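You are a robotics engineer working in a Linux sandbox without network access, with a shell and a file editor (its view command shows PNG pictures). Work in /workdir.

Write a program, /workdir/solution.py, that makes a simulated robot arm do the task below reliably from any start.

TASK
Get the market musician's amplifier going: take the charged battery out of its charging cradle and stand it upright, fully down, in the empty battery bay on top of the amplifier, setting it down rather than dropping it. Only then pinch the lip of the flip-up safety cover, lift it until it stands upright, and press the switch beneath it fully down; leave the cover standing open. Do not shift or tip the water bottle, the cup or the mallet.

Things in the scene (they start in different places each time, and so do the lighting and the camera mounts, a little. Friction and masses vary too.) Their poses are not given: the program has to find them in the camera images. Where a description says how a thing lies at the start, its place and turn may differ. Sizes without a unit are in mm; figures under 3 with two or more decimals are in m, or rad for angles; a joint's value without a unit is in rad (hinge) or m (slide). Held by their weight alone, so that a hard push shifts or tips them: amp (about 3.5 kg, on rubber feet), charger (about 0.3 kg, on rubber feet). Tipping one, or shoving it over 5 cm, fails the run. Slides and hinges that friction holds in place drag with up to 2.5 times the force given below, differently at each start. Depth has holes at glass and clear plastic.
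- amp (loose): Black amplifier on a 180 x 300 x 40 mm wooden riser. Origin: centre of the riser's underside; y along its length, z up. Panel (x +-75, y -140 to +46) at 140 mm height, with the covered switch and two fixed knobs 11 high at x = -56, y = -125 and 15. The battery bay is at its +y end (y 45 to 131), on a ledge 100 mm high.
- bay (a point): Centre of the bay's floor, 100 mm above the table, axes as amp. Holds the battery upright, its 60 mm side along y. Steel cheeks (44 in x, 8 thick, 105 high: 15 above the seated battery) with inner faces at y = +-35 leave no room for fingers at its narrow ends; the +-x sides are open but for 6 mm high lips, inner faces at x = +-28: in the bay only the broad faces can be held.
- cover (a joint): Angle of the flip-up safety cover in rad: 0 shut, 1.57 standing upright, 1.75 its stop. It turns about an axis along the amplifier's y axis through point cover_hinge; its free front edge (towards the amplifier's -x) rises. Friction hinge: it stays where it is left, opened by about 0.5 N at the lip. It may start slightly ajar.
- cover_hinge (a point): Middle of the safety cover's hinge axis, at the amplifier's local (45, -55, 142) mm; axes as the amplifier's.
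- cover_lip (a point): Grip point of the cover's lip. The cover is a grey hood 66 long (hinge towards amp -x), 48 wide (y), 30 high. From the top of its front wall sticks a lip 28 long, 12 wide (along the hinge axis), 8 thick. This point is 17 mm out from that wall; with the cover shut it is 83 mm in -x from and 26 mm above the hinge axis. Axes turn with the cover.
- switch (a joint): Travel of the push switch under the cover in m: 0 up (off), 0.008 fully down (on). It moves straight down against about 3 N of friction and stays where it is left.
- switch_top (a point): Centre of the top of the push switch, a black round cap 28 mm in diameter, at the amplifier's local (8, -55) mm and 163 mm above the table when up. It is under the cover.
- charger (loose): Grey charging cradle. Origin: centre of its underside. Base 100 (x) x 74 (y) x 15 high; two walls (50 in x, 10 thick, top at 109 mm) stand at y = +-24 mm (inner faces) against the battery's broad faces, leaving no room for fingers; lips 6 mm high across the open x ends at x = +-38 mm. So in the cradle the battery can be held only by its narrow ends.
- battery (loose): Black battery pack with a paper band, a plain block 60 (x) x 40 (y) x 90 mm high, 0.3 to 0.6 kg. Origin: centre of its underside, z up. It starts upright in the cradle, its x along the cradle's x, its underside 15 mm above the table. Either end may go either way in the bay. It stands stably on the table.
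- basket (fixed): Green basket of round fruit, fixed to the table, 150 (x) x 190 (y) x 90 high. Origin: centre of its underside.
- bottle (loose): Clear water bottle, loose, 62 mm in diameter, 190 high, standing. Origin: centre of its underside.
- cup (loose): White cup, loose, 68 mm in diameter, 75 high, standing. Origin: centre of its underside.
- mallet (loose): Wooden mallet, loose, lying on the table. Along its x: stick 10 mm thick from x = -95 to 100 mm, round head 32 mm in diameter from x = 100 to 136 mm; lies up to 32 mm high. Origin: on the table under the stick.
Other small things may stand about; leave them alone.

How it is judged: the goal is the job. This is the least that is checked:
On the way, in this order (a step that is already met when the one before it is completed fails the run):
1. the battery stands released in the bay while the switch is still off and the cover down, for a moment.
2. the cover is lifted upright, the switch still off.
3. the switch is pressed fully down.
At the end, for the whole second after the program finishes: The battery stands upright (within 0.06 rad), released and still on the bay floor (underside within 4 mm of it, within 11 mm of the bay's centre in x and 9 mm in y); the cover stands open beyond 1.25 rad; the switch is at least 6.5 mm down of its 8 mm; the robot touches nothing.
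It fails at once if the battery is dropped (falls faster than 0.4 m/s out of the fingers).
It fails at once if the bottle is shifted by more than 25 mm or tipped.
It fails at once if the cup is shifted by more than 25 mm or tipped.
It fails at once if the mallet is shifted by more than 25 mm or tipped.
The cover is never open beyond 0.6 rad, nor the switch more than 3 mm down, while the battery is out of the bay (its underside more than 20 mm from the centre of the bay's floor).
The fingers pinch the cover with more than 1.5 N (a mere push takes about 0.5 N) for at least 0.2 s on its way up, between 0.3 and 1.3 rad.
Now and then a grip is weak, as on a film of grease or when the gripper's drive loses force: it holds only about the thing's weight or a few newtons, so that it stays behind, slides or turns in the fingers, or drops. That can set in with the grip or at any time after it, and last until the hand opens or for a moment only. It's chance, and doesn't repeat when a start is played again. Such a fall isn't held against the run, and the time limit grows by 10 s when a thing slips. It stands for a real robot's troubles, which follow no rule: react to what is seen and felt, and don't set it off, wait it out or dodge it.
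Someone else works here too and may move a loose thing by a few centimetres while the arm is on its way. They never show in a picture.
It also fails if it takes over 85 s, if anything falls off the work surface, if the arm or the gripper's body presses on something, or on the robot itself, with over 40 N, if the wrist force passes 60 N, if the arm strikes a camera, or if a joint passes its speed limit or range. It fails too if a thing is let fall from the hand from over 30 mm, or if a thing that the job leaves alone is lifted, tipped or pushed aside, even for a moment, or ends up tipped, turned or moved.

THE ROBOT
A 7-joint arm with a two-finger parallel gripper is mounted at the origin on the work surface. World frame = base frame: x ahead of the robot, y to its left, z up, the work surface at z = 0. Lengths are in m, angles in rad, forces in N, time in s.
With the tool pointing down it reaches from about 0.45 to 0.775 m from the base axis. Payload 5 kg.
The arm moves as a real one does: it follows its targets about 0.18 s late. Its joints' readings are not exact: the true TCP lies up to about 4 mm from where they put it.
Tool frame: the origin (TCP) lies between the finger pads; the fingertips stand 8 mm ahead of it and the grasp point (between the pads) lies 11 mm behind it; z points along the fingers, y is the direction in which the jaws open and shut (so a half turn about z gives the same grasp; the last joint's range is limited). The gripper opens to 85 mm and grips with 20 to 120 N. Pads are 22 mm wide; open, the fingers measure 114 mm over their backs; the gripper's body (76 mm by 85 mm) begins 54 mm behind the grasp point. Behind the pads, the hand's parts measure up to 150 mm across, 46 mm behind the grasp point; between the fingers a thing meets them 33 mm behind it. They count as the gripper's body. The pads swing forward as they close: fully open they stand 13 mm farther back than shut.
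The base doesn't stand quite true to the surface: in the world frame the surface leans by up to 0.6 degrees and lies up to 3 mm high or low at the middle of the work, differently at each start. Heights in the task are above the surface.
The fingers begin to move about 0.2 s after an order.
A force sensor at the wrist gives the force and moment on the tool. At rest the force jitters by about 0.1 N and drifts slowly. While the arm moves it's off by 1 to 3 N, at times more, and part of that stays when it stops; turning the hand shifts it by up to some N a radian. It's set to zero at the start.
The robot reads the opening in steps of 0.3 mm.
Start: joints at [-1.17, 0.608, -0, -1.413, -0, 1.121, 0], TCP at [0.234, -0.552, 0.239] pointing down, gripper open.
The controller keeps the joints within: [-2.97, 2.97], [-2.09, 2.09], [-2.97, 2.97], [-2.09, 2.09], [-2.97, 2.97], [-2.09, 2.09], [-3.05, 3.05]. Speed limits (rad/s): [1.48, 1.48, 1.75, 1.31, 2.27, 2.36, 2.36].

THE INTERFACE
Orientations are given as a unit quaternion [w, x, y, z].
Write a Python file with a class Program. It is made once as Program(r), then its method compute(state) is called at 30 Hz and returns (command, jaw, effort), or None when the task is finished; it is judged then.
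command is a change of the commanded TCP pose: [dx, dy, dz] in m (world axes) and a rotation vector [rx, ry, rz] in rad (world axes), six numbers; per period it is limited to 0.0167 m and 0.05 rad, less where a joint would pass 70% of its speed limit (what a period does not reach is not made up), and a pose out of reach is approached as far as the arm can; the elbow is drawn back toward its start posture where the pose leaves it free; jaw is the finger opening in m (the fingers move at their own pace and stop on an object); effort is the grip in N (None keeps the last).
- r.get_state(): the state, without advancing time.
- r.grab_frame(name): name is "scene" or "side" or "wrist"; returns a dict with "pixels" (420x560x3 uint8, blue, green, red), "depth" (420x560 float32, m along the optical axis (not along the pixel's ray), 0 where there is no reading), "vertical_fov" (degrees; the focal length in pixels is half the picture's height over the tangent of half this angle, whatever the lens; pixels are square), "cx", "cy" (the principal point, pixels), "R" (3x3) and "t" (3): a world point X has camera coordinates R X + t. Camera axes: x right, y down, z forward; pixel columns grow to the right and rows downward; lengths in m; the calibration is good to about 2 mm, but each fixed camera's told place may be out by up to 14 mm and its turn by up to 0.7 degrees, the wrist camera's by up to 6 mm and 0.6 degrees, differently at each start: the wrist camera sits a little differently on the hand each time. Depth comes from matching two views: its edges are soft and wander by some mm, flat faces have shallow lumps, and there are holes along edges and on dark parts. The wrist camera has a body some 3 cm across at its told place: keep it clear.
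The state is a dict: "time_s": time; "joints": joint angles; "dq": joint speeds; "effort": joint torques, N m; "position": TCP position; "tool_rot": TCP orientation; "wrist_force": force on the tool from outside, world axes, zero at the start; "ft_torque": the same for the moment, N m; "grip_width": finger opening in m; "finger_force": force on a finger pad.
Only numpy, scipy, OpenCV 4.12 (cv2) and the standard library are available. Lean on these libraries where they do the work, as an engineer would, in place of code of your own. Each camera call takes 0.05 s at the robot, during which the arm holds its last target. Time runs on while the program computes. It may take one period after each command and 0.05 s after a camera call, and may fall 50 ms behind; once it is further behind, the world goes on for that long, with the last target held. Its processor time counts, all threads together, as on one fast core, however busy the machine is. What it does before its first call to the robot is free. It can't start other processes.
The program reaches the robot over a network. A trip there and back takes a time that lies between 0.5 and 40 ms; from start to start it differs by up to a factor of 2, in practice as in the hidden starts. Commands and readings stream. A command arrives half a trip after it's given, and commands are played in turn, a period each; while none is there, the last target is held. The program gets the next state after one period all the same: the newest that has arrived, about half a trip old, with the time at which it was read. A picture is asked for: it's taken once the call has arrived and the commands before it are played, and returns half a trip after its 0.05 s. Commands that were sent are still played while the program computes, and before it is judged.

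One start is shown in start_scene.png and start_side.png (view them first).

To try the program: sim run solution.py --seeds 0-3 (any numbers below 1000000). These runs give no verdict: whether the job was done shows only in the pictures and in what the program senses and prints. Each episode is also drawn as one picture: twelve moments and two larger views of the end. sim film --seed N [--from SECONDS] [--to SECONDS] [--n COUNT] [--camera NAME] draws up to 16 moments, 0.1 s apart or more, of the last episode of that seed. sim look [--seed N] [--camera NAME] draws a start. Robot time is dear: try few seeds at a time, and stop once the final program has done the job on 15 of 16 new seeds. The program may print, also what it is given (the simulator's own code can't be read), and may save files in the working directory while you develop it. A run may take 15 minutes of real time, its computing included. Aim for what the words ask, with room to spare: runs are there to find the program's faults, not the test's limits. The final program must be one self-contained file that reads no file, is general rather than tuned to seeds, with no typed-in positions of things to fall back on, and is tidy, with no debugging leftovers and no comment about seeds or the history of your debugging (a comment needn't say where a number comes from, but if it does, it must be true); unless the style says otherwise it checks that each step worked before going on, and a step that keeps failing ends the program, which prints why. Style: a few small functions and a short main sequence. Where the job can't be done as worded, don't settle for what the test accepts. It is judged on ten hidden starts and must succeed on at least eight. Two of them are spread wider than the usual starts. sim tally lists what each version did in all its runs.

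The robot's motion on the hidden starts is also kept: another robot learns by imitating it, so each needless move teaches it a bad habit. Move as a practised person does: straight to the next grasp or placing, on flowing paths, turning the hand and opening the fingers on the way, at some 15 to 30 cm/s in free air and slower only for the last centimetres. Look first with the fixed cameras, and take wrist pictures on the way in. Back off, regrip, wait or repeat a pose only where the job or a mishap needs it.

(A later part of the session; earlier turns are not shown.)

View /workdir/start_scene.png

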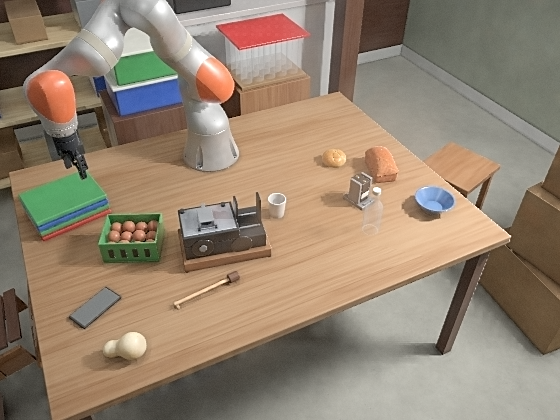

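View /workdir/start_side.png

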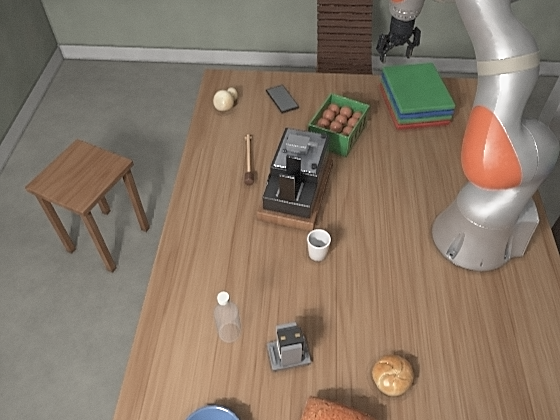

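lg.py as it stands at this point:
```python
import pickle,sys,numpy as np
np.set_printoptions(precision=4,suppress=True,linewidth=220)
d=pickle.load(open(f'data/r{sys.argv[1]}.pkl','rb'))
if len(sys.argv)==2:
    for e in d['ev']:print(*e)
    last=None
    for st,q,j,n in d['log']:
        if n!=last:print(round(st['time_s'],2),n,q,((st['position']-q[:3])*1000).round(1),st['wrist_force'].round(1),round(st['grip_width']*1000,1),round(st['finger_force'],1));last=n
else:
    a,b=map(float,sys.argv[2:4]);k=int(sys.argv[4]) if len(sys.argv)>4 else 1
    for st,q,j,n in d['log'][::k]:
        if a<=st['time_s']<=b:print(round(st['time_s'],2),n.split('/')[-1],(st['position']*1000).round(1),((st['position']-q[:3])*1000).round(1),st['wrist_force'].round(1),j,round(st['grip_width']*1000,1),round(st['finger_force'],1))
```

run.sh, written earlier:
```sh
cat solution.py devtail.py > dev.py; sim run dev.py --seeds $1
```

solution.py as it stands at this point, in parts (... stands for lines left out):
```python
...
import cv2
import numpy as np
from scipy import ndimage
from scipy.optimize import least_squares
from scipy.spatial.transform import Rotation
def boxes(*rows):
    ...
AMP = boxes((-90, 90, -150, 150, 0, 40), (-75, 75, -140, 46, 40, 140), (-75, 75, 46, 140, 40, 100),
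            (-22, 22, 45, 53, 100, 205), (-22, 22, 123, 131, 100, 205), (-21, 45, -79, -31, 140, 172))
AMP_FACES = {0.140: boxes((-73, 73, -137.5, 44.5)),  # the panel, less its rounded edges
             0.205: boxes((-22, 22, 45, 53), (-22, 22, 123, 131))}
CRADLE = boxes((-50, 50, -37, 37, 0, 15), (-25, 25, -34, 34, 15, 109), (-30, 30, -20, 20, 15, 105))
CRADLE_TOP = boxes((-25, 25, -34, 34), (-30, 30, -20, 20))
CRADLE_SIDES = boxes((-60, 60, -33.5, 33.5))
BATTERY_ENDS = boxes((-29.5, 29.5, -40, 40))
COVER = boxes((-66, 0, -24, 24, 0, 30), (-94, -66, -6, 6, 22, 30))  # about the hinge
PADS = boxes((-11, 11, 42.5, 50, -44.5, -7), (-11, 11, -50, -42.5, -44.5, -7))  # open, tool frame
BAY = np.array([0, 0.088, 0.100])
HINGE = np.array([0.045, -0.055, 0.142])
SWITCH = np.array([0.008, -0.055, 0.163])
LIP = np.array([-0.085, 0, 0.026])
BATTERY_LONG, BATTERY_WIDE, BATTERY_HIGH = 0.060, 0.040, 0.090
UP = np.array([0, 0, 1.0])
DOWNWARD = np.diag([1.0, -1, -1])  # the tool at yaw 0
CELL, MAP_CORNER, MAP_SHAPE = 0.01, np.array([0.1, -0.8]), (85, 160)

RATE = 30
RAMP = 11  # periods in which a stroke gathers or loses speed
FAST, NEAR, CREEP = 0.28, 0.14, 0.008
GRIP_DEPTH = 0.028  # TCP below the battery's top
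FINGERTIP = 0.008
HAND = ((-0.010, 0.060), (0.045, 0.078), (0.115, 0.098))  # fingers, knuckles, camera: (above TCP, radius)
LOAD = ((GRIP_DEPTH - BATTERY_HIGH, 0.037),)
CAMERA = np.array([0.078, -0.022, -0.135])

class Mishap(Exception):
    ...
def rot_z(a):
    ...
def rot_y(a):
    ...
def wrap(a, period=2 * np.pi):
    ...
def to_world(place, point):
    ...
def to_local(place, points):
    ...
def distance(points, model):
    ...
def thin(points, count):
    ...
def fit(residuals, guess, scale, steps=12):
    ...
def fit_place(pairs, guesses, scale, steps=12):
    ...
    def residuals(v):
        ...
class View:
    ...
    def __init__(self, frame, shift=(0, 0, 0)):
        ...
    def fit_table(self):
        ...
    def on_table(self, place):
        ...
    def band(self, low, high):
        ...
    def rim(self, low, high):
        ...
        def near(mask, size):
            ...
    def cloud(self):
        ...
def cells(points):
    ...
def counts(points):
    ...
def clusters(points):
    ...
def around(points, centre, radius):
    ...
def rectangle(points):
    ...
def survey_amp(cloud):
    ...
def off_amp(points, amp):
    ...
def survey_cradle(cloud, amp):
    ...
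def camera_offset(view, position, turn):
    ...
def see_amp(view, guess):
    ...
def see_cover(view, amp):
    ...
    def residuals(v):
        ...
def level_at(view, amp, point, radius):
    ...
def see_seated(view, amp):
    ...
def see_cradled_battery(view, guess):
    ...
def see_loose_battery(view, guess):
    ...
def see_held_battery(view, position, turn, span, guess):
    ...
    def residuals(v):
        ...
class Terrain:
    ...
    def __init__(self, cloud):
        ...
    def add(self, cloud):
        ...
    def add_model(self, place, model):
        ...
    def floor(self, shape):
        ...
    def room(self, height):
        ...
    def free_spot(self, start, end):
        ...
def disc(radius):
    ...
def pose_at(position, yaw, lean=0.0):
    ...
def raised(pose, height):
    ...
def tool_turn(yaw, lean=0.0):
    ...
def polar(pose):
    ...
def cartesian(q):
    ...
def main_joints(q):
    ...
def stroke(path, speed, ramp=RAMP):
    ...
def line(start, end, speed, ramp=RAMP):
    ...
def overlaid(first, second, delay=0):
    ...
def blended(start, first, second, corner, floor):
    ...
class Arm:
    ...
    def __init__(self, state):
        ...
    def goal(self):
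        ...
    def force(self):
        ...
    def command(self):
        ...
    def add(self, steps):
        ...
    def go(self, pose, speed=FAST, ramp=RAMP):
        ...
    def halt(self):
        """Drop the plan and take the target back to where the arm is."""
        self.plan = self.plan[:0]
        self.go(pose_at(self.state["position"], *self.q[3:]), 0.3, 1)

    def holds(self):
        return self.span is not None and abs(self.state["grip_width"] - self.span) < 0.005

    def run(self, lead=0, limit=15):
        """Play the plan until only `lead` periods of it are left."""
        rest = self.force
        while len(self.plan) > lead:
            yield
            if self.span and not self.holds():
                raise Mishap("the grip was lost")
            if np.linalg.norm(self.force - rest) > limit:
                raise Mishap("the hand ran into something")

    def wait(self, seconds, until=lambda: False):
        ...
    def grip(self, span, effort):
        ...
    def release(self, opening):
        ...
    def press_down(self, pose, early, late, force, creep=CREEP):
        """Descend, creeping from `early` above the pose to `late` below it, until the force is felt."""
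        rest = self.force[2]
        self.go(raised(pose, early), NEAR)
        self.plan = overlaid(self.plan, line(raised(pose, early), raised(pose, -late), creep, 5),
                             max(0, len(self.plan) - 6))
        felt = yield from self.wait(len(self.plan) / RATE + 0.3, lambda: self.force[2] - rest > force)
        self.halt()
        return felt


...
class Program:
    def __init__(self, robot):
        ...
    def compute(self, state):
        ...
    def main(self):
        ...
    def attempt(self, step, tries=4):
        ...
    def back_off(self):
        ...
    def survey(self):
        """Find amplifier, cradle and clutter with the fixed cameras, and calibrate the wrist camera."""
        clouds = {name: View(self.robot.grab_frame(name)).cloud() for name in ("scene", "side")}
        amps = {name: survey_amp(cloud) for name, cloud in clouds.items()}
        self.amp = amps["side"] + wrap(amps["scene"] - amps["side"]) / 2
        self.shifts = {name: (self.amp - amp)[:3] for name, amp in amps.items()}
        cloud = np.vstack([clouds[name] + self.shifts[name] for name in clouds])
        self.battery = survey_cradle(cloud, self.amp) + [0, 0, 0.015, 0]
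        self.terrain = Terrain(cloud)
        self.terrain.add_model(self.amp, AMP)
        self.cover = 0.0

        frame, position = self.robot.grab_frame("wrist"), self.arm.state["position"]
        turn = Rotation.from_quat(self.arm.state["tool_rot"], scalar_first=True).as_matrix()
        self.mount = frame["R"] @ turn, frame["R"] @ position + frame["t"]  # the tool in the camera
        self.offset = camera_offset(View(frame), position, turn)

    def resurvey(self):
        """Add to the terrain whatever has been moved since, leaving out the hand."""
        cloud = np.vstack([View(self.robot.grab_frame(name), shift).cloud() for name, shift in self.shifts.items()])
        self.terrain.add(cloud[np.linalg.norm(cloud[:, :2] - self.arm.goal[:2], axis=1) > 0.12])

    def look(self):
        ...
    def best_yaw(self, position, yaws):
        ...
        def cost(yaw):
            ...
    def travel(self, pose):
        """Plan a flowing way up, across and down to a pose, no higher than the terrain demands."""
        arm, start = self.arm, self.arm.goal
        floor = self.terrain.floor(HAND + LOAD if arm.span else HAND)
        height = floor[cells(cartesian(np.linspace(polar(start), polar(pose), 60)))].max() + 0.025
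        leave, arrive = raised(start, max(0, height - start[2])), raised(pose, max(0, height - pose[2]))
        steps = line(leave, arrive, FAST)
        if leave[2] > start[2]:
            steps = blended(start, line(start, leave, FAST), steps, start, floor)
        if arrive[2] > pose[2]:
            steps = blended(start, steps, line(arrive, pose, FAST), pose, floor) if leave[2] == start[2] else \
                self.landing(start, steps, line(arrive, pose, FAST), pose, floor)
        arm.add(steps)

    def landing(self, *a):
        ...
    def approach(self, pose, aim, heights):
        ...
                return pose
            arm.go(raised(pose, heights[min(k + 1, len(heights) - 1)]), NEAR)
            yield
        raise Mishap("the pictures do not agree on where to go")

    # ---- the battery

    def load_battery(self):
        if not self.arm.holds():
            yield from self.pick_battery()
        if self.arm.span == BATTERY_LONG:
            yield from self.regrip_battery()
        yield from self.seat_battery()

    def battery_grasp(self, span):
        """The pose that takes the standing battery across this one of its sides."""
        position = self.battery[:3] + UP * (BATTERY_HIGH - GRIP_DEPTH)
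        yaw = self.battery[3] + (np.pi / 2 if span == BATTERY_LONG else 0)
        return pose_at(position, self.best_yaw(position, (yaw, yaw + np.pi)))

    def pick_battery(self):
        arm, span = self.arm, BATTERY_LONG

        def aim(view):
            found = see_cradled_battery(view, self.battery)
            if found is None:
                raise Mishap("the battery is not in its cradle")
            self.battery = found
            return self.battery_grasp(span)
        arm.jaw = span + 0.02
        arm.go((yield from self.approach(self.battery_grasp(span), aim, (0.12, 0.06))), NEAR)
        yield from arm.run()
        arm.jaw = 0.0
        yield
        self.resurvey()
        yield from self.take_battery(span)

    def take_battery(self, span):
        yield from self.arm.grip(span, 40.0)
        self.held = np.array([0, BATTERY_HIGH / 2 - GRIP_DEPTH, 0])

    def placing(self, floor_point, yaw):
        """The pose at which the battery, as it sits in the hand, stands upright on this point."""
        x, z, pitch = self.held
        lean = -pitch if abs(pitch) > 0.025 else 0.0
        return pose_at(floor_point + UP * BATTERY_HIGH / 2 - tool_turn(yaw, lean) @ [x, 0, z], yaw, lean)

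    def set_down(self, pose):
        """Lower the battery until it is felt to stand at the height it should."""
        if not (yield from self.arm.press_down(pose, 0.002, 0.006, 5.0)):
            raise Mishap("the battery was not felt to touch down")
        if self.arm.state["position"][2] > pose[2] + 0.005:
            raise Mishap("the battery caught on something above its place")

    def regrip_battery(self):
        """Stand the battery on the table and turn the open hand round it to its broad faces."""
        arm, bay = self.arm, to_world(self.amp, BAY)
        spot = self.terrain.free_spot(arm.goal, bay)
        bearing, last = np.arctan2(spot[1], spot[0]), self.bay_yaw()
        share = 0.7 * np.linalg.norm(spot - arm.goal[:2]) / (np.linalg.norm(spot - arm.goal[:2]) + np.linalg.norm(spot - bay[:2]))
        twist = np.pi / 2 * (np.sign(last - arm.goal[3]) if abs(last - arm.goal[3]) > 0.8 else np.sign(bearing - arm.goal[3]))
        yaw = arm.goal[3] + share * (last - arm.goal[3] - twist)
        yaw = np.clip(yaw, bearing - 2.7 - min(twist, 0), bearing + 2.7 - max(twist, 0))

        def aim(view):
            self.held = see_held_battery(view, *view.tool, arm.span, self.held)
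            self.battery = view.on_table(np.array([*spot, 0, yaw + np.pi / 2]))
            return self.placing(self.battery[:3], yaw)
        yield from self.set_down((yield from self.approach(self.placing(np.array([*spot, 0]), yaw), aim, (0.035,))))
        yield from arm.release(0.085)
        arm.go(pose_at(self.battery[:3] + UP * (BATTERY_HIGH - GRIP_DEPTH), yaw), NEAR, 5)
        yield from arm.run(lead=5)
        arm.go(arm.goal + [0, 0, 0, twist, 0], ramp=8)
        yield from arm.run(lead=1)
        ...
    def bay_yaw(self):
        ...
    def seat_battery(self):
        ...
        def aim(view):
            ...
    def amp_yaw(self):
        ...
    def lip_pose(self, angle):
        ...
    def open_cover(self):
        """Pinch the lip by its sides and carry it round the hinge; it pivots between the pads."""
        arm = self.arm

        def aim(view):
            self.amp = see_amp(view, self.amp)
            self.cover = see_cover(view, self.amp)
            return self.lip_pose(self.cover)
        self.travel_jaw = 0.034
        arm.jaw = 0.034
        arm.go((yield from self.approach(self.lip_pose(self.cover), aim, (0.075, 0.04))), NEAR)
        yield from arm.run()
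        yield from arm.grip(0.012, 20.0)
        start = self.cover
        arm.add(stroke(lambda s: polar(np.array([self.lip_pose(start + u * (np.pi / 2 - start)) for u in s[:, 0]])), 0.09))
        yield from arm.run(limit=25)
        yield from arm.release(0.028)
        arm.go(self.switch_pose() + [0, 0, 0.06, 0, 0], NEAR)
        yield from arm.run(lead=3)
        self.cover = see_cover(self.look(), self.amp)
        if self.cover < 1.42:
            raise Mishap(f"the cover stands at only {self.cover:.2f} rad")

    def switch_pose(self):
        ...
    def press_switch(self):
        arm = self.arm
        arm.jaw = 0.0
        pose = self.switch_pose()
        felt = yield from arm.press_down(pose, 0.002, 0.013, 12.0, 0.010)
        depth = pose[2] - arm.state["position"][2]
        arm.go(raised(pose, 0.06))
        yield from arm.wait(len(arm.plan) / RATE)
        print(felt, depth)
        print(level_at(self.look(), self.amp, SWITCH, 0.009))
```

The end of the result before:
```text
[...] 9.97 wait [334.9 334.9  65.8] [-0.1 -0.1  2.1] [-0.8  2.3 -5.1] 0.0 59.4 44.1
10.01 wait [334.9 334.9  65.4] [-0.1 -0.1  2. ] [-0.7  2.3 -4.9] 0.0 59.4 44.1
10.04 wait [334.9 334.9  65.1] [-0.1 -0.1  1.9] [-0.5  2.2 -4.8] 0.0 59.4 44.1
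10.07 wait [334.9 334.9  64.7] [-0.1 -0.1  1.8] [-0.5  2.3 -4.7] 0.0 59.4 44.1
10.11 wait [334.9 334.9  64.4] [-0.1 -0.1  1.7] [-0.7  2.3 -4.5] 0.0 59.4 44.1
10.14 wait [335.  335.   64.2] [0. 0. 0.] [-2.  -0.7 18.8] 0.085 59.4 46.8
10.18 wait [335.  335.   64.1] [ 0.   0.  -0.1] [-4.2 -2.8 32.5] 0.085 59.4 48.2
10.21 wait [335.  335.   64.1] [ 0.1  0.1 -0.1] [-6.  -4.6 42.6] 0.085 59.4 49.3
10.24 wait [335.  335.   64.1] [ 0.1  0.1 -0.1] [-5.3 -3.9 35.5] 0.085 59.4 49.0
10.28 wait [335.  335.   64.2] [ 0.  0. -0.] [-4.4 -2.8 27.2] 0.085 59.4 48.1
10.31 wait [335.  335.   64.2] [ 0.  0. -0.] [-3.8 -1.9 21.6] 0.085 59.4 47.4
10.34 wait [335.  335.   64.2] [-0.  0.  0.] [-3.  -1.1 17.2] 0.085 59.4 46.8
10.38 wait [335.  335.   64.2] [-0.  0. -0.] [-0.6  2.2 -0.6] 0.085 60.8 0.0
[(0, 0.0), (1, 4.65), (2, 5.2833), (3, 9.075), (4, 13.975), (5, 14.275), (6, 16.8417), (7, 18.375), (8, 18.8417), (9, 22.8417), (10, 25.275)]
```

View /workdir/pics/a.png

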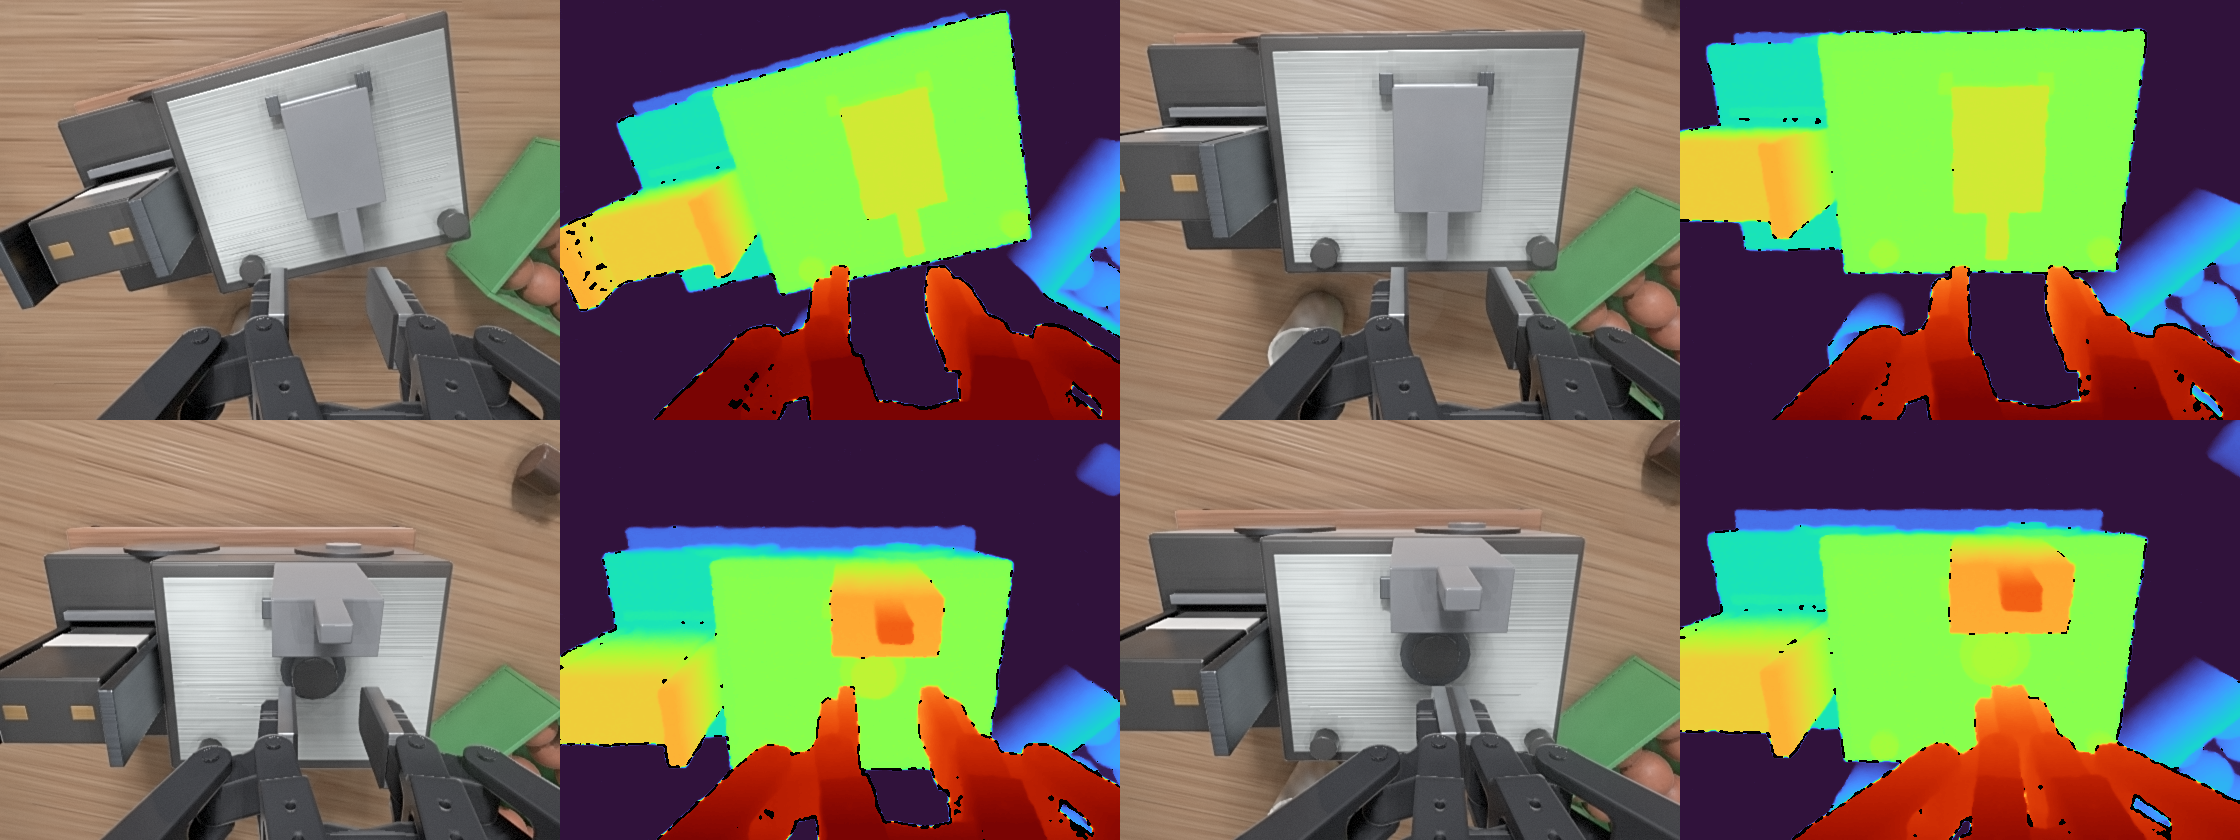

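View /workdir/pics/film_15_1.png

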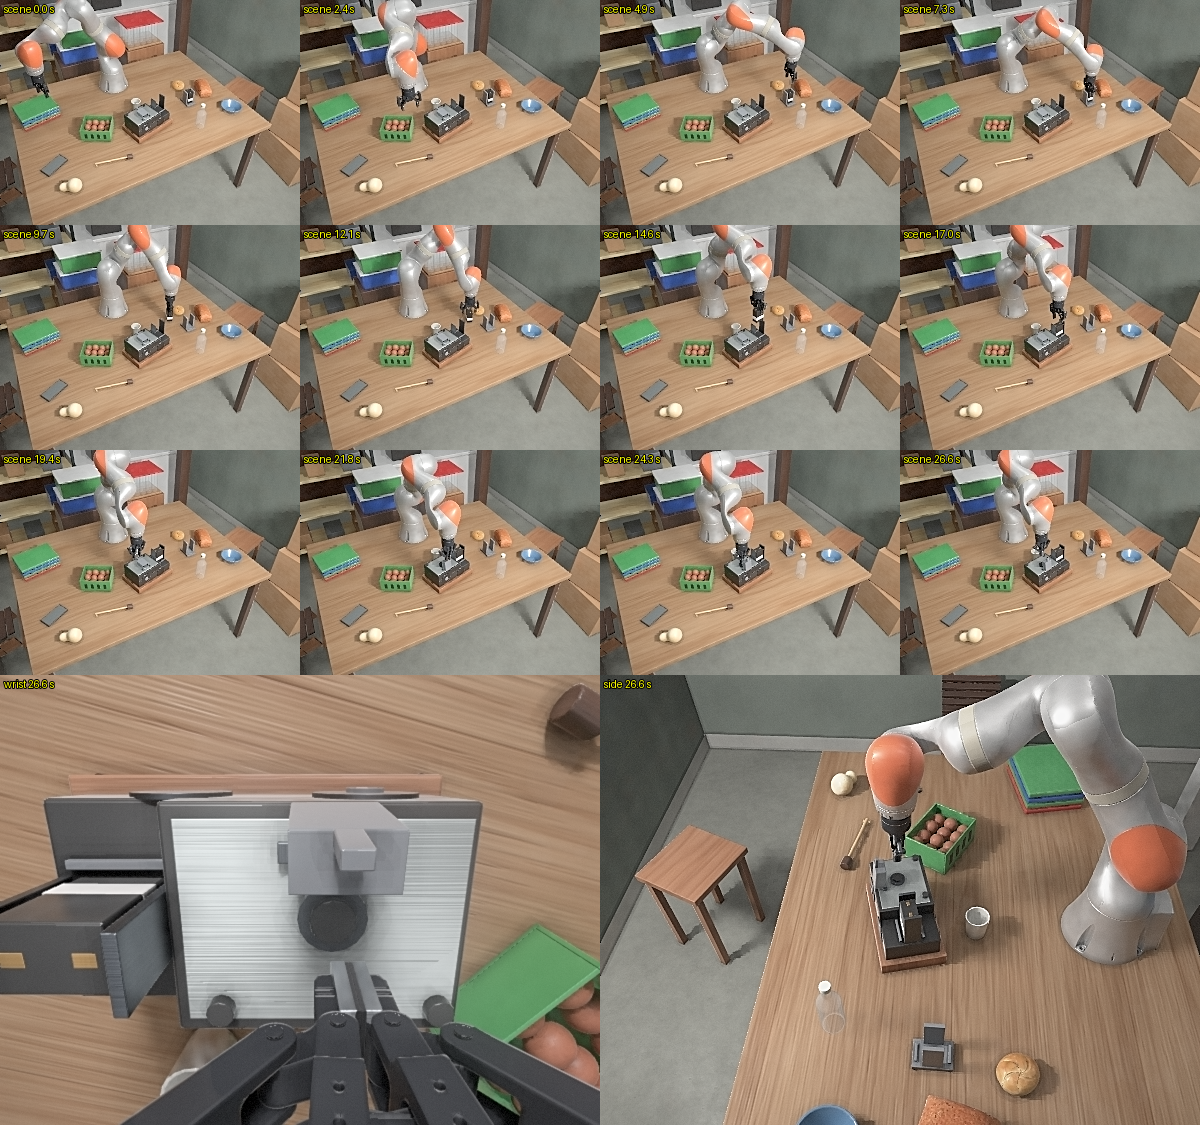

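```bash
cd /workdir; python3 - <<'E'
s=open('solution.py').read()
def rep(a,b):
    global s
    assert a in s,a
    s=s.replace(a,b)
rep("0.28, 0.14, 0.008","0.28, 0.14, 0.005")
rep('''    def run(self, lead=0, limit=15):
        """Play the plan until only `lead` periods of it are left."""
        rest = self.force
''','''    def run(self, lead=0):
        """Play the plan until only `lead` periods of it are left."""
''')
rep("np.linalg.norm(self.force - rest) > limit","np.linalg.norm(self.force) > 25")
rep("arm.run(limit=25)","arm.run()")
rep("max(0, len(self.plan) - 6))","max(0, len(self.plan) - 4))")
rep("span, 40.0)","span, 25.0)")
rep('''            steps = blended(start, steps, line(arrive, pose, FAST), pose, floor) if leave[2] == start[2] else \\
                self.landing(start, steps, line(arrive, pose, FAST), pose, floor)
        arm.add(steps)

    def landing(self, *a):
        return blended(*a)
''','''            steps = blended(start, steps, line(arrive, pose, FAST), pose, floor)
        arm.add(steps)
''')
a=s.index("    def load_battery");b=s.index("    def take_battery")
s=s[:a]+'''    def load_battery(self):
        if not self.arm.holds():
            if self.stance is None:
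                yield from self.find_battery()
            if self.stance == "seated":
                return
            yield from self.pick_battery()
        if self.arm.span == BATTERY_LONG:
            yield from self.regrip_battery()
        yield from self.seat_battery()

    def spot_battery(self, view):
        """Note where and how the battery rests in a wrist picture."""
        self.stance = None
        if see_seated(view, self.amp):
            self.stance = "seated"
        elif (cradled := see_cradled_battery(view, self.battery)) is not None:
            self.stance, self.battery = "cradled", cradled
        else:
            self.battery, high = see_loose_battery(view, self.battery)
            self.stance = "standing" if high == BATTERY_HIGH else "lying"

    def find_battery(self):
        """Look for a lost battery under the hand, else where the fixed cameras show something new."""
        try:
            self.spot_battery(self.look())
        except Mishap:
            cloud = self.fixed_cloud()
            new = clusters(cloud[cloud[:, 2] > cv2.dilate(self.terrain.top, disc(0.01))[cells(cloud)] + 0.025])
            self.battery[:2] = new[0][:, :2].mean(0) if new else self.arm.goal[:2]
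            self.travel(pose_at([*self.battery[:2], 0.28], self.arm.goal[3]))
            yield from self.arm.run()
            self.spot_battery(self.look())

    def battery_grasp(self, span):
        """The pose that takes the standing battery across this one of its sides."""
        position = self.battery[:3] + UP * (BATTERY_HIGH - GRIP_DEPTH)
        yaw = self.battery[3] + (np.pi / 2 if span == BATTERY_LONG else 0)
        return pose_at(position, self.best_yaw(position, (yaw, yaw + np.pi)))

    def pick_battery(self):
        arm, stance = self.arm, self.stance
        span = BATTERY_LONG if stance == "cradled" else BATTERY_WIDE
        if stance == "lying":
            raise Mishap("the battery lies on its side")

        def aim(view):
            self.spot_battery(view)
            if self.stance != stance:
                raise Mishap("the battery no longer rests as it did")
            return self.battery_grasp(span)
        arm.jaw = span + 0.02
        heights = (0.12, 0.06) if arm.goal[2] > self.battery[2] + 0.18 else (0.06,)
        arm.go((yield from self.approach(self.battery_grasp(span), aim, heights)), NEAR)
        yield from arm.run()
        arm.jaw = 0.0
        yield
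        cloud = self.fixed_cloud()
        self.terrain.add(cloud[np.linalg.norm(cloud[:, :2] - arm.goal[:2], axis=1) > 0.12])
        yield from self.take_battery(span)

'''+s[b:]
rep('''    def take_battery(self, span):
''','''    def take_battery(self, span):
        self.stance = None
''')
a=s.index("    def resurvey");b=s.index("    def look")
s=s[:a]+'''    def fixed_cloud(self):
        return np.vstack([View(self.robot.grab_frame(name), shift).cloud() for name, shift in self.shifts.items()])

'''+s[b:]
rep("        self.cover = 0.0\n","        self.stance, self.cover = \"cradled\", 0.0\n")
rep("(np.pi / 2 - start)","(1.66 - start)")
rep("pose, 0.002, 0.013, 12.0, 0.010)","raised(pose, -0.008), 0.004, 0.005, 12.0, 0.008)")
open('solution.py','w').write(s)
E
bash run.sh 2-7
```

```text
seed 2: ran (25.78 s, 0.07 s of it while the program computed)
  peaks (forces smoothed over 0.04 s; joint_speed as a share of its limit): {'wrist_N': 46.84, 'joint_speed': 0.55}; upsets: ['amp was moved 19 mm at 12.0 s']
  printed:
    load_battery: the battery caught on something above its place
    True 0.0034056296600677993
    [-0.0081599  -0.00779658]
    The battery is in the bay, the cover open and the switch down.
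    log 4
seed 3: ran (22.77 s, 0.07 s of it while the program computed)
  peaks (forces smoothed over 0.04 s; joint_speed as a share of its limit): {'wrist_N': 19.86, 'joint_speed': 0.56}; upsets: ['amp was moved 25 mm at 5.5 s']
  printed:
    True 0.009124784973550154
    [-0.00804477 -0.00765891]
    The battery is in the bay, the cover open and the switch down.
    log 2
seed 4: stopped at 21.20 s: the force at the wrist passed 60 N (21.2 s, 0.07 s of it while the program computed)
  peaks (forces smoothed over 0.04 s; joint_speed as a share of its limit): {'wrist_N': 60.99, 'joint_speed': 0.54}
seed 5: ran (24.55 s, 0.09 s of it while the program computed)
  peaks (forces smoothed over 0.04 s; joint_speed as a share of its limit): {'wrist_N': 40.57, 'joint_speed': 0.55}
  printed:
    True 0.003260573338095235
    [-0.00777935 -0.0073857 ]
    The battery is in the bay, the cover open and the switch down.
    log 3
seed 6: ran (25.27 s, 0.07 s of it while the program computed)
  peaks (forces smoothed over 0.04 s; joint_speed as a share of its limit): {'wrist_N': 21.63, 'joint_speed': 0.56}
  printed:
    True 0.008604226305877954
    [-0.00794753 -0.00757256]
    The battery is in the bay, the cover open and the switch down.
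    log 6
seed 7: ran (22.08 s, 0.06 s of it while the program computed)
  peaks (forces smoothed over 0.04 s; joint_speed as a share of its limit): {'wrist_N': 18.2, 'joint_speed': 0.56}
  printed:
    True 0.00887801431398047
    [-0.00792037 -0.00757381]
    The battery is in the bay, the cover open and the switch down.
    log 5
seed 2 drawn, picture: /workdir/pics/film_21_2.png
seed 3 drawn, picture: /workdir/pics/film_21_3.png
seed 4 drawn, picture: /workdir/pics/film_21_4.png
seed 5 drawn, picture: /workdir/pics/film_21_5.png
seed 6 drawn, picture: /workdir/pics/film_21_6.png
seed 7 drawn, picture: /workdir/pics/film_21_7.png
6 run
```

```bash
cd /workdir; python3 lg.py 4; python3 lg.py 4 11 13.2 2;python3 lg.py 3 22 24 | grep -v run | head -50; for k in 2 3 5 6; do python3 lg.py $k | grep -E "see_(cover|amp)"; done
```

View /workdir/pics/film_21_4.png

```text
0.0 survey_cradle [ 0.464  -0.3155  0.     -0.2952] 0.036
0.0 camera_offset [ 0.0045 -0.0015  0.0047] 0.026
1.6583 see_cradled_battery [ 0.4553 -0.3331  0.0089  2.7758] 0.008
2.35 see_cradled_battery [ 0.4562 -0.3332  0.009   2.773 ] 0.008
5.0083 see_held_battery [-0.0011  0.017  -0.0025] 0.008
10.5083 see_held_battery [0.0002 0.0171 0.004 ] 0.004
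10.5083 see_amp [ 0.6651  0.0566 -0.0022 -0.2364] 0.008
10.8667 see_held_battery [0.0002 0.0171 0.0051] 0.004
10.8667 see_amp [ 0.6655  0.0573 -0.002  -0.2421] 0.004
13.8667 see_held_battery [0.0001 0.017  0.0014] 0.008
13.8667 see_amp [ 0.682   0.0486 -0.0021 -0.2351] 0.004
14.2333 see_held_battery [0.0002 0.017  0.0023] 0.008
14.2333 see_amp [ 0.6819  0.0482 -0.002  -0.2354] 0.004
18.1917 see_amp [ 0.6813  0.0478 -0.0027 -0.2335] 0.008
18.1917 see_cover 0.02667182968166588 0.004
18.6583 see_amp [ 0.681   0.048  -0.0029 -0.2305] 0.008
18.6583 see_cover 0.024934061300721864 0.004
22.7833 see_cover 1.5484230602901479 0.004
0.0 load_battery/pick_battery/approach/run [ 0.2341 -0.5524  0.2394 -1.17    0.    ] [-0.   0.  -0.1] [0. 0. 0.] 85.5 0.0
1.66 load_battery/pick_battery/approach [ 0.4604 -0.3223  0.2042 -1.8495  0.    ] [-24.6 -42.3  35.6] [-0.2 -0.5  0.9] 80.1 0.0
1.75 load_battery/pick_battery/approach/run [ 0.4621 -0.3191  0.2005 -1.8576  0.    ] [-14.7 -26.7  24.8] [ 1.4  1.3 -2.1] 80.1 0.0
2.35 load_battery/pick_battery/run [ 0.4558 -0.3321  0.1347 -1.9326  0.    ] [ 3.3  6.2 24.3] [-0.1  0.  -0.1] 80.1 0.0
3.18 load_battery/pick_battery [ 0.4562 -0.3332  0.071  -1.9394  0.    ] [-0.   0.   7.7] [-0.1 -0.6 -0.7] 80.1 0.0
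3.22 load_battery/pick_battery/take_battery/grip/wait [ 0.4562 -0.3332  0.071  -1.9394  0.    ] [-0.1  0.   5.6] [-0.3 -0.9 -1. ] 80.1 0.0
3.58 load_battery/regrip_battery/approach/run [ 0.4562 -0.3332  0.0711 -1.9394  0.    ] [ 0.1 -0.1  0.2] [-1.1  0.5  7.2] 59.7 26.4
5.01 load_battery/regrip_battery/set_down/press_down/wait [ 0.4652 -0.1566  0.105  -2.2538  0.    ] [  4.1 -35.3  47.4] [-0.1  0.1 -4.1] 59.7 27.7
6.24 load_battery/regrip_battery/release/wait [ 0.4642 -0.1559  0.0569 -2.2569  0.    ] [0. 0. 0.] [-4.4 -0.5 13.6] 59.7 29.5
6.61 load_battery/regrip_battery/run [ 0.4643 -0.1558  0.0569 -2.2557  0.    ] [-0.1 -0.1 -0. ] [-0.3 -0.5 -0.1] 80.4 0.0
7.97 load_battery/regrip_battery/take_battery/grip/wait [ 0.465  -0.155   0.0569 -0.6861  0.    ] [-0.1  0.  -0.1] [-0.2 -0.1  0.3] 84.9 0.0
8.51 load_battery/seat_battery/approach/run [ 0.465  -0.155   0.057  -0.6861  0.    ] [-0.  -0.  -0.1] [0.5 0.7 9.8] 39.6 16.6
10.51 load_battery/seat_battery/approach [ 0.6913  0.1499  0.2969 -1.7865  0.    ] [-16.9 -47.9  -0.2] [ 0.4  0.1 -3.2] 39.6 28.5
10.6 load_battery/seat_battery/approach/run [ 0.6923  0.1535  0.2968 -1.7963  0.    ] [ -9.9 -30.3  -0.1] [ 1.1  2.8 -3.5] 39.6 28.5
10.87 load_battery/seat_battery/set_down/press_down/wait [ 0.6872  0.145   0.287  -1.8074  0.    ] [3.8 5.9 7.8] [ 0.3  1.2 -3. ] 39.6 28.5
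12.23 back_off/wait [ 0.6865  0.1428  0.1661 -1.8129  0.    ] [ 0. -0.  0.] [-6.8 -5.6 36.7] 39.6 33.0
13.7 load_battery/seat_battery/approach/run [ 0.6865  0.1428  0.2946 -1.8129  0.    ] [ 0.1  0.  -7.9] [-0.2 -0.7 -2.5] 39.6 28.6
13.87 load_battery/seat_battery/approach [ 0.6866  0.1428  0.2949 -1.8129  0.    ] [-0.1 -0.  -2. ] [-0.  -0.5 -3.4] 39.6 28.6
13.97 load_battery/seat_battery/approach/run [ 0.6868  0.1427  0.2948 -1.8128  0.    ] [-0.3  0.  -0.9] [-0.1 -0.2 -3.3] 39.6 28.6
14.23 load_battery/seat_battery/set_down/press_down/wait [ 0.6997  0.1358  0.2867 -1.8072  0.    ] [-10.5   5.7   6.5] [-0.9  0.2 -3.2] 39.6 28.6
15.89 load_battery/seat_battery/release/wait [ 0.7024  0.1339  0.1609 -1.8062  0.    ] [0. 0. 0.] [-2.7 -1.2  4.8] 39.6 29.3
16.23 load_battery/seat_battery/run [ 0.7024  0.1339  0.161  -1.8062  0.    ] [ 0.   0.  -0.1] [-0.4 -0.2  0.3] 56.6 0.0
16.73 open_cover/approach/run [ 0.7024  0.1339  0.2304 -1.8058  0.    ] [  0.3   0.1 -28.8] [-0.8 -0.9  0.4] 62.0 0.0
18.19 open_cover/approach [ 0.6321  0.0067  0.2416 -0.2717  0.    ] [12.  17.1  0.9] [ 0.8 -0.5  0.2] 34.0 0.0
18.29 open_cover/approach/run [ 0.6312  0.0054  0.2411 -0.2545  0.    ] [ 7.3 10.   1.1] [-0.4 -0.4  0.1] 34.0 0.0
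18.66 open_cover/run [ 0.6304  0.0035  0.2111 -0.2336  0.    ] [ 0.4  0.9 19.6] [ 0.2 -0.2  0.8] 34.0 0.0
19.35 open_cover/grip/wait [ 0.6302  0.0034  0.1672 -0.2305  0.    ] [-0.   0.   7.2] [-0.1  0.1 -0.9] 34.0 0.0
19.75 open_cover/run [ 0.6302  0.0034  0.1673 -0.2305  0.    ] [0.1 0.6 0.1] [0.8 7.9 1.2] 11.3 25.3
21.72 open_cover/release/wait [ 0.7449 -0.0235  0.2215 -0.2305  0.    ] [-4.8  0.7  1.7] [-4.5 -4.5  8.5] 11.3 27.2
22.02 open_cover/run [ 0.7448 -0.0235  0.2215 -0.2305  0.    ] [-0.2 -0.   0.1] [ 0.2 -0.1  0.1] 23.5 0.0
22.78 press_switch/press_down/wait [ 0.6765 -0.0075  0.2281 -0.2305  0.    ] [15.8 -3.3 -1.3] [-1.2  0.5  0.6] 28.0 0.0
23.85 press_switch/wait [ 0.6764 -0.0074  0.1648 -0.2305  0.    ] [ 0.   0.  -0.1] [-3.9  0.1 23.8] 0.0 11.7
24.42  [ 0.6763 -0.0074  0.2281 -0.2305  0.    ] [  0.4  -0.  -13.7] [-0.4  0.   1.7] 0.0 0.0
11.03 wait [688.9 148.  289.8] [2.4 5.2 6.9] [-0.1 -0.2 -3.2] 0.0 39.6 28.5
11.1 wait [687.9 146.3 287.9] [1.3 3.4 9.6] [-0.6 -0.3 -3.1] 0.0 39.6 28.5
11.17 wait [687.3 144.8 285.5] [ 0.6  1.9 14.5] [-0.5 -0.4 -2.8] 0.0 39.6 28.5
11.23 wait [687.  143.8 282.1] [ 0.3  1.  19.9] [-0.4 -0.6 -2.4] 0.0 39.6 28.5
11.3 wait [686.9 143.4 277. ] [ 0.2  0.5 24. ] [-0.4 -0.4 -2.2] 0.0 39.6 28.5
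11.37 wait [686.8 143.2 270.3] [ 0.1  0.3 26.3] [-0.5 -0.8 -3. ] 0.0 39.6 28.5
11.43 wait [686.7 143.1 262.5] [ 0.1  0.2 27.6] [ 0.1  0.  -2.9] 0.0 39.6 28.5
11.5 wait [686.7 143.  254.1] [ 0.1  0.1 28.3] [-0.3 -0.3 -3.5] 0.0 39.6 28.5
11.57 wait [686.7 142.9 245.3] [ 0.1  0.  28.6] [-0.  -0.4 -3.5] 0.0 39.6 28.5
11.63 wait [686.7 142.9 236.4] [ 0.1  0.  28.8] [-0.2 -0.1 -3.8] 0.0 39.6 28.5
11.7 wait [686.7 142.9 227.4] [ 0.1  0.  28.9] [-0.2 -0.1 -3.4] 0.0 39.6 28.5
11.77 wait [686.7 142.9 218.3] [ 0.1  0.  28.9] [-0.1 -0.1 -2.9] 0.0 39.6 28.5
11.83 wait [686.7 142.9 209.2] [ 0.1  0.  28.9] [-0.1 -0.7 -3.1] 0.0 39.6 28.5
11.9 wait [686.7 142.9 200.2] [ 0.1  0.  28. ] [-0.3 -0.5 -2.8] 0.0 39.6 28.5
11.97 wait [686.7 142.9 191.1] [ 0.1  0.  25. ] [-0.1  0.2 -3. ] 0.0 39.6 28.5
12.03 wait [686.7 142.9 182.5] [ 0.   0.  19.5] [-0.  -0.4 -4.1] 0.0 39.6 28.5
12.1 wait [686.6 142.9 175. ] [-0.1 -0.  13.1] [-0.3 -0.  -4.7] 0.0 39.6 28.5
12.17 wait [686.5 142.9 169.5] [-0.1 -0.   7.9] [ 0.1  0.1 -5.1] 0.0 39.6 28.5
12.23 wait [686.5 142.8 166.1] [ 0. -0.  0.] [-6.8 -5.6 36.7] 0.0 39.6 33.0
12.3 wait [686.9 142.7 165.7] [ 0.4 -0.1 -0.4] [-11.3  -5.6  52.1] 0.0 39.6 35.0
12.37 wait [686.8 142.7 166. ] [ 0.3 -0.1 -0.1] [-7.4 -4.2 32.1] 0.0 39.6 32.7
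12.43 wait [686.8 142.7 166.2] [ 0.3 -0.1  0.1] [-4.9 -3.5 20.7] 0.0 39.6 31.3
12.5 wait [686.7 142.7 166.3] [ 0.2 -0.1 -0.7] [-2.8 -2.8 13.9] 0.0 39.6 30.5
12.57 wait [686.7 142.7 166.4] [ 0.2 -0.1 -3.7] [-1.2 -2.1  8.3] 0.0 39.6 29.9
12.63 wait [686.6 142.7 166.7] [ 0.1 -0.1 -9.4] [ 0.1 -0.6 -3.3] 0.0 39.6 28.6
12.7 wait [686.4 142.8 168.1] [ -0.2  -0.  -16.4] [-0.2 -0.8 -4.3] 0.0 39.6 28.6
12.77 wait [686.3 142.7 171.6] [ -0.2  -0.  -22. ] [ 0.  -0.2 -4.5] 0.0 39.6 28.6
12.83 wait [686.3 142.8 177.2] [ -0.2  -0.  -25.6] [-0.2  0.1 -4. ] 0.0 39.6 28.6
12.9 wait [686.4 142.8 184.4] [ -0.1  -0.  -27.5] [-0.4 -0.1 -4.1] 0.0 39.6 28.6
12.97 wait [686.5 142.8 192.6] [ -0.   -0.  -28.6] [-0.  -0.5 -3.8] 0.0 39.6 28.6
13.03 wait [686.5 142.8 201.2] [  0.   -0.  -29.1] [-0.2 -0.1 -3.8] 0.0 39.6 28.6
13.1 wait [686.6 142.8 210.1] [  0.    0.  -29.4] [ 0.3 -0.  -3.6] 0.0 39.6 28.6
13.17 wait [686.6 142.8 219.2] [  0.1   0.  -29.5] [ 0.2 -0.3 -3.3] 0.0 39.6 28.6
22.01 wait [588.1  21.3 216.7] [ 0.4 -0.  26. ] [-0.4 -1.1  1.1] 0.0 2.3 0.0
22.04 wait [588.1  21.3 213.4] [ 0.3 -0.  27.3] [-0.3 -0.9  0.9] 0.0 0.3 0.0
22.07 wait [588.   21.3 209.7] [ 0.3 -0.  28.1] [ 0.1 -0.6  0.5] 0.0 0.0 0.0
22.11 wait [588.   21.3 205.8] [ 0.3  0.  28.5] [-0.1 -0.1  0.3] 0.0 0.0 0.0
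22.14 wait [588.   21.3 201.7] [ 0.3 -0.  28.4] [-0.2 -0.3 -0. ] 0.0 0.0 0.0
22.18 wait [587.9  21.3 197.5] [ 0.2 -0.  27.5] [-0.1 -0.6  0.3] 0.0 0.0 0.0
22.21 wait [587.9  21.3 193.2] [ 0.2  0.  25.9] [ 0.4 -0.5  0.3] 0.0 0.0 0.0
22.24 wait [587.9  21.3 188.9] [ 0.2 -0.  23.5] [ 0.1 -0.5  0.2] 0.0 0.0 0.0
22.27 wait [587.9  21.3 184.8] [ 0.2  0.  20.6] [-0.3 -0.3  0.1] 0.0 0.0 0.0
22.31 wait [587.8  21.3 180.8] [ 0.1  0.  17.3] [-0.3 -0.6 -0.8] 0.0 0.0 0.0
22.34 wait [587.8  21.3 177.2] [ 0.1  0.  14.2] [-0.7 -0.5 -0.6] 0.0 0.0 0.0
22.38 wait [587.8  21.3 174.1] [ 0.1  0.  11.4] [-0.4 -0.4 -0.4] 0.0 0.0 0.0
22.41 wait [587.8  21.3 171.5] [ 0.1 -0.   9. ] [-0.  -0.4  5.5] 0.0 0.0 3.0
22.44 wait [587.8  21.3 169.4] [0.1 0.  7.2] [-1.  -0.5  5.4] 0.0 0.0 3.0
22.48 wait [587.8  21.3 167.8] [0.1 0.  5.8] [-1.2 -0.3  5.3] 0.0 0.0 3.0
22.51 wait [587.8  21.3 166.4] [0.1 0.1 4.7] [-1.2 -0.5  5.4] 0.0 0.0 2.9
22.54 wait [587.8  21.3 165.4] [0.1 0.1 4. ] [-0.9 -0.4  5.5] 0.0 0.0 2.9
22.57 wait [587.8  21.3 164.6] [0.1 0.1 3.4] [-0.9 -0.3  5.6] 0.0 0.0 2.9
22.61 wait [587.9  21.4 164. ] [ 0.   0.  -0.1] [-5.3 -0.5 29. ] 0.0 0.0 14.5
22.64 wait [588.   21.3 163.9] [ 0.1 -0.  -0.8] [-8.6 -0.7 38.8] 0.0 0.0 19.3
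22.68 wait [588.   21.3 163.8] [ 0.2 -0.  -2.1] [-10.4  -0.7  45.3] 0.0 0.0 22.8
22.71 wait [588.   21.3 163.8] [ 0.2 -0.  -4.4] [-9.8 -0.7 37.5] 0.0 0.0 18.8
22.74 wait [588.   21.3 164. ] [ 0.1 -0.  -8. ] [-8.2 -0.6 27.7] 0.0 0.0 13.9
22.77 wait [587.9  21.4 164.3] [  0.1   0.  -13. ] [-5.3 -0.4 13.6] 0.0 0.0 6.8
22.81 wait [587.8  21.3 164.7] [  0.    0.  -19.3] [-0.1 -0.4 -1.3] 0.0 0.0 0.0
22.84 wait [587.8  21.3 165.6] [ -0.   0. -26.] [-0.5 -0.8 -1.8] 0.0 0.0 0.0
22.88 wait [587.7  21.3 167.5] [ -0.1   0.  -32.2] [-0.7 -0.8 -2.1] 0.0 0.0 0.0
22.91 wait [587.7  21.3 170.3] [ -0.1   0.  -37.1] [-0.8 -0.6 -1.8] 0.0 0.0 0.0
22.94 wait [587.7  21.3 174.1] [ -0.1   0.  -40. ] [-0.7 -0.5 -2.5] 0.0 0.0 0.0
22.98 wait [587.7  21.3 178.9] [ -0.    0.  -40.5] [-0.3 -0.5 -2.3] 0.0 0.0 0.0
23.01 wait [587.8  21.3 184.4] [  0.1   0.  -38.7] [ 0.3 -0.4 -1.6] 0.0 0.0 0.0
23.04 wait [587.9  21.3 190.5] [  0.2   0.  -35. ] [-0.2 -0.8 -0.8] 0.0 0.0 0.0
23.07 wait [588.   21.3 196.7] [  0.3   0.  -30.1] [ 0.1 -0.7 -0.2] 0.0 0.0 0.0
23.11 wait [588.1  21.3 202.6] [  0.4   0.  -24.6] [ 0.  -0.9  0.6] 0.0 0.0 0.0
23.14 wait [588.1  21.3 208. ] [  0.4   0.  -19.3] [-0.8 -1.   1. ] 0.0 0.0 0.0
23.18  [588.1  21.3 212.6] [  0.4   0.  -14.7] [-0.8 -0.4  1.6] 0.0 0.0 0.0
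10.35 see_amp [ 0.6093 -0.0909  0.0012  0.0663] 0.008
10.7833 see_amp [ 0.6108 -0.091   0.0012  0.0648] 0.004
14.775 see_amp [ 0.6078 -0.0906  0.0012  0.0676] 0.004
14.775 see_cover 0.14466980152144873 0.004
15.1417 see_amp [ 0.6074 -0.0904  0.0011  0.0672] 0.004
15.1417 see_cover 0.14357684255168413 0.004
19.1333 see_cover 1.5264133276822625 0.004
12.6917 see_amp [ 0.5877  0.077  -0.0032 -0.1159] 0.008
13.0167 see_amp [ 0.5873  0.0764 -0.0033 -0.1218] 0.007
16.95 see_amp [ 0.5865  0.0767 -0.0037 -0.1163] 0.008
16.95 see_cover 0.014721242295742638 0.004
17.4083 see_amp [ 0.5861  0.0768 -0.0037 -0.1152] 0.006
17.4083 see_cover 0.013336156889489813 0.005
21.5417 see_cover 1.542635321084554 0.004
9.8917 see_amp [ 0.6763  0.0087  0.005  -0.1424] 0.004
10.1917 see_amp [ 0.6775  0.0086  0.005  -0.1438] 0.008
14.025 see_amp [ 0.675   0.0083  0.0048 -0.1435] 0.004
14.025 see_cover 0.10934653270468635 0.004
14.425 see_amp [ 0.6742  0.0087  0.0047 -0.1415] 0.004
14.425 see_cover 0.10795883784166693 0.004
18.4917 see_cover 1.5257705831724595 0.003
12.9333 see_amp [ 0.6256 -0.0607  0.005  -0.0575] 0.004
13.2 see_amp [ 0.625  -0.0619  0.0052 -0.0586] 0.004
17.2583 see_amp [ 0.622  -0.0614  0.0049 -0.0567] 0.003
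17.2583 see_cover 0.09258931678805957 0.004
17.6583 see_amp [ 0.6214 -0.0611  0.0048 -0.0577] 0.006
17.6583 see_cover 0.09458695421671957 0.002
21.7167 see_cover 1.5398116995739812 0.004
```

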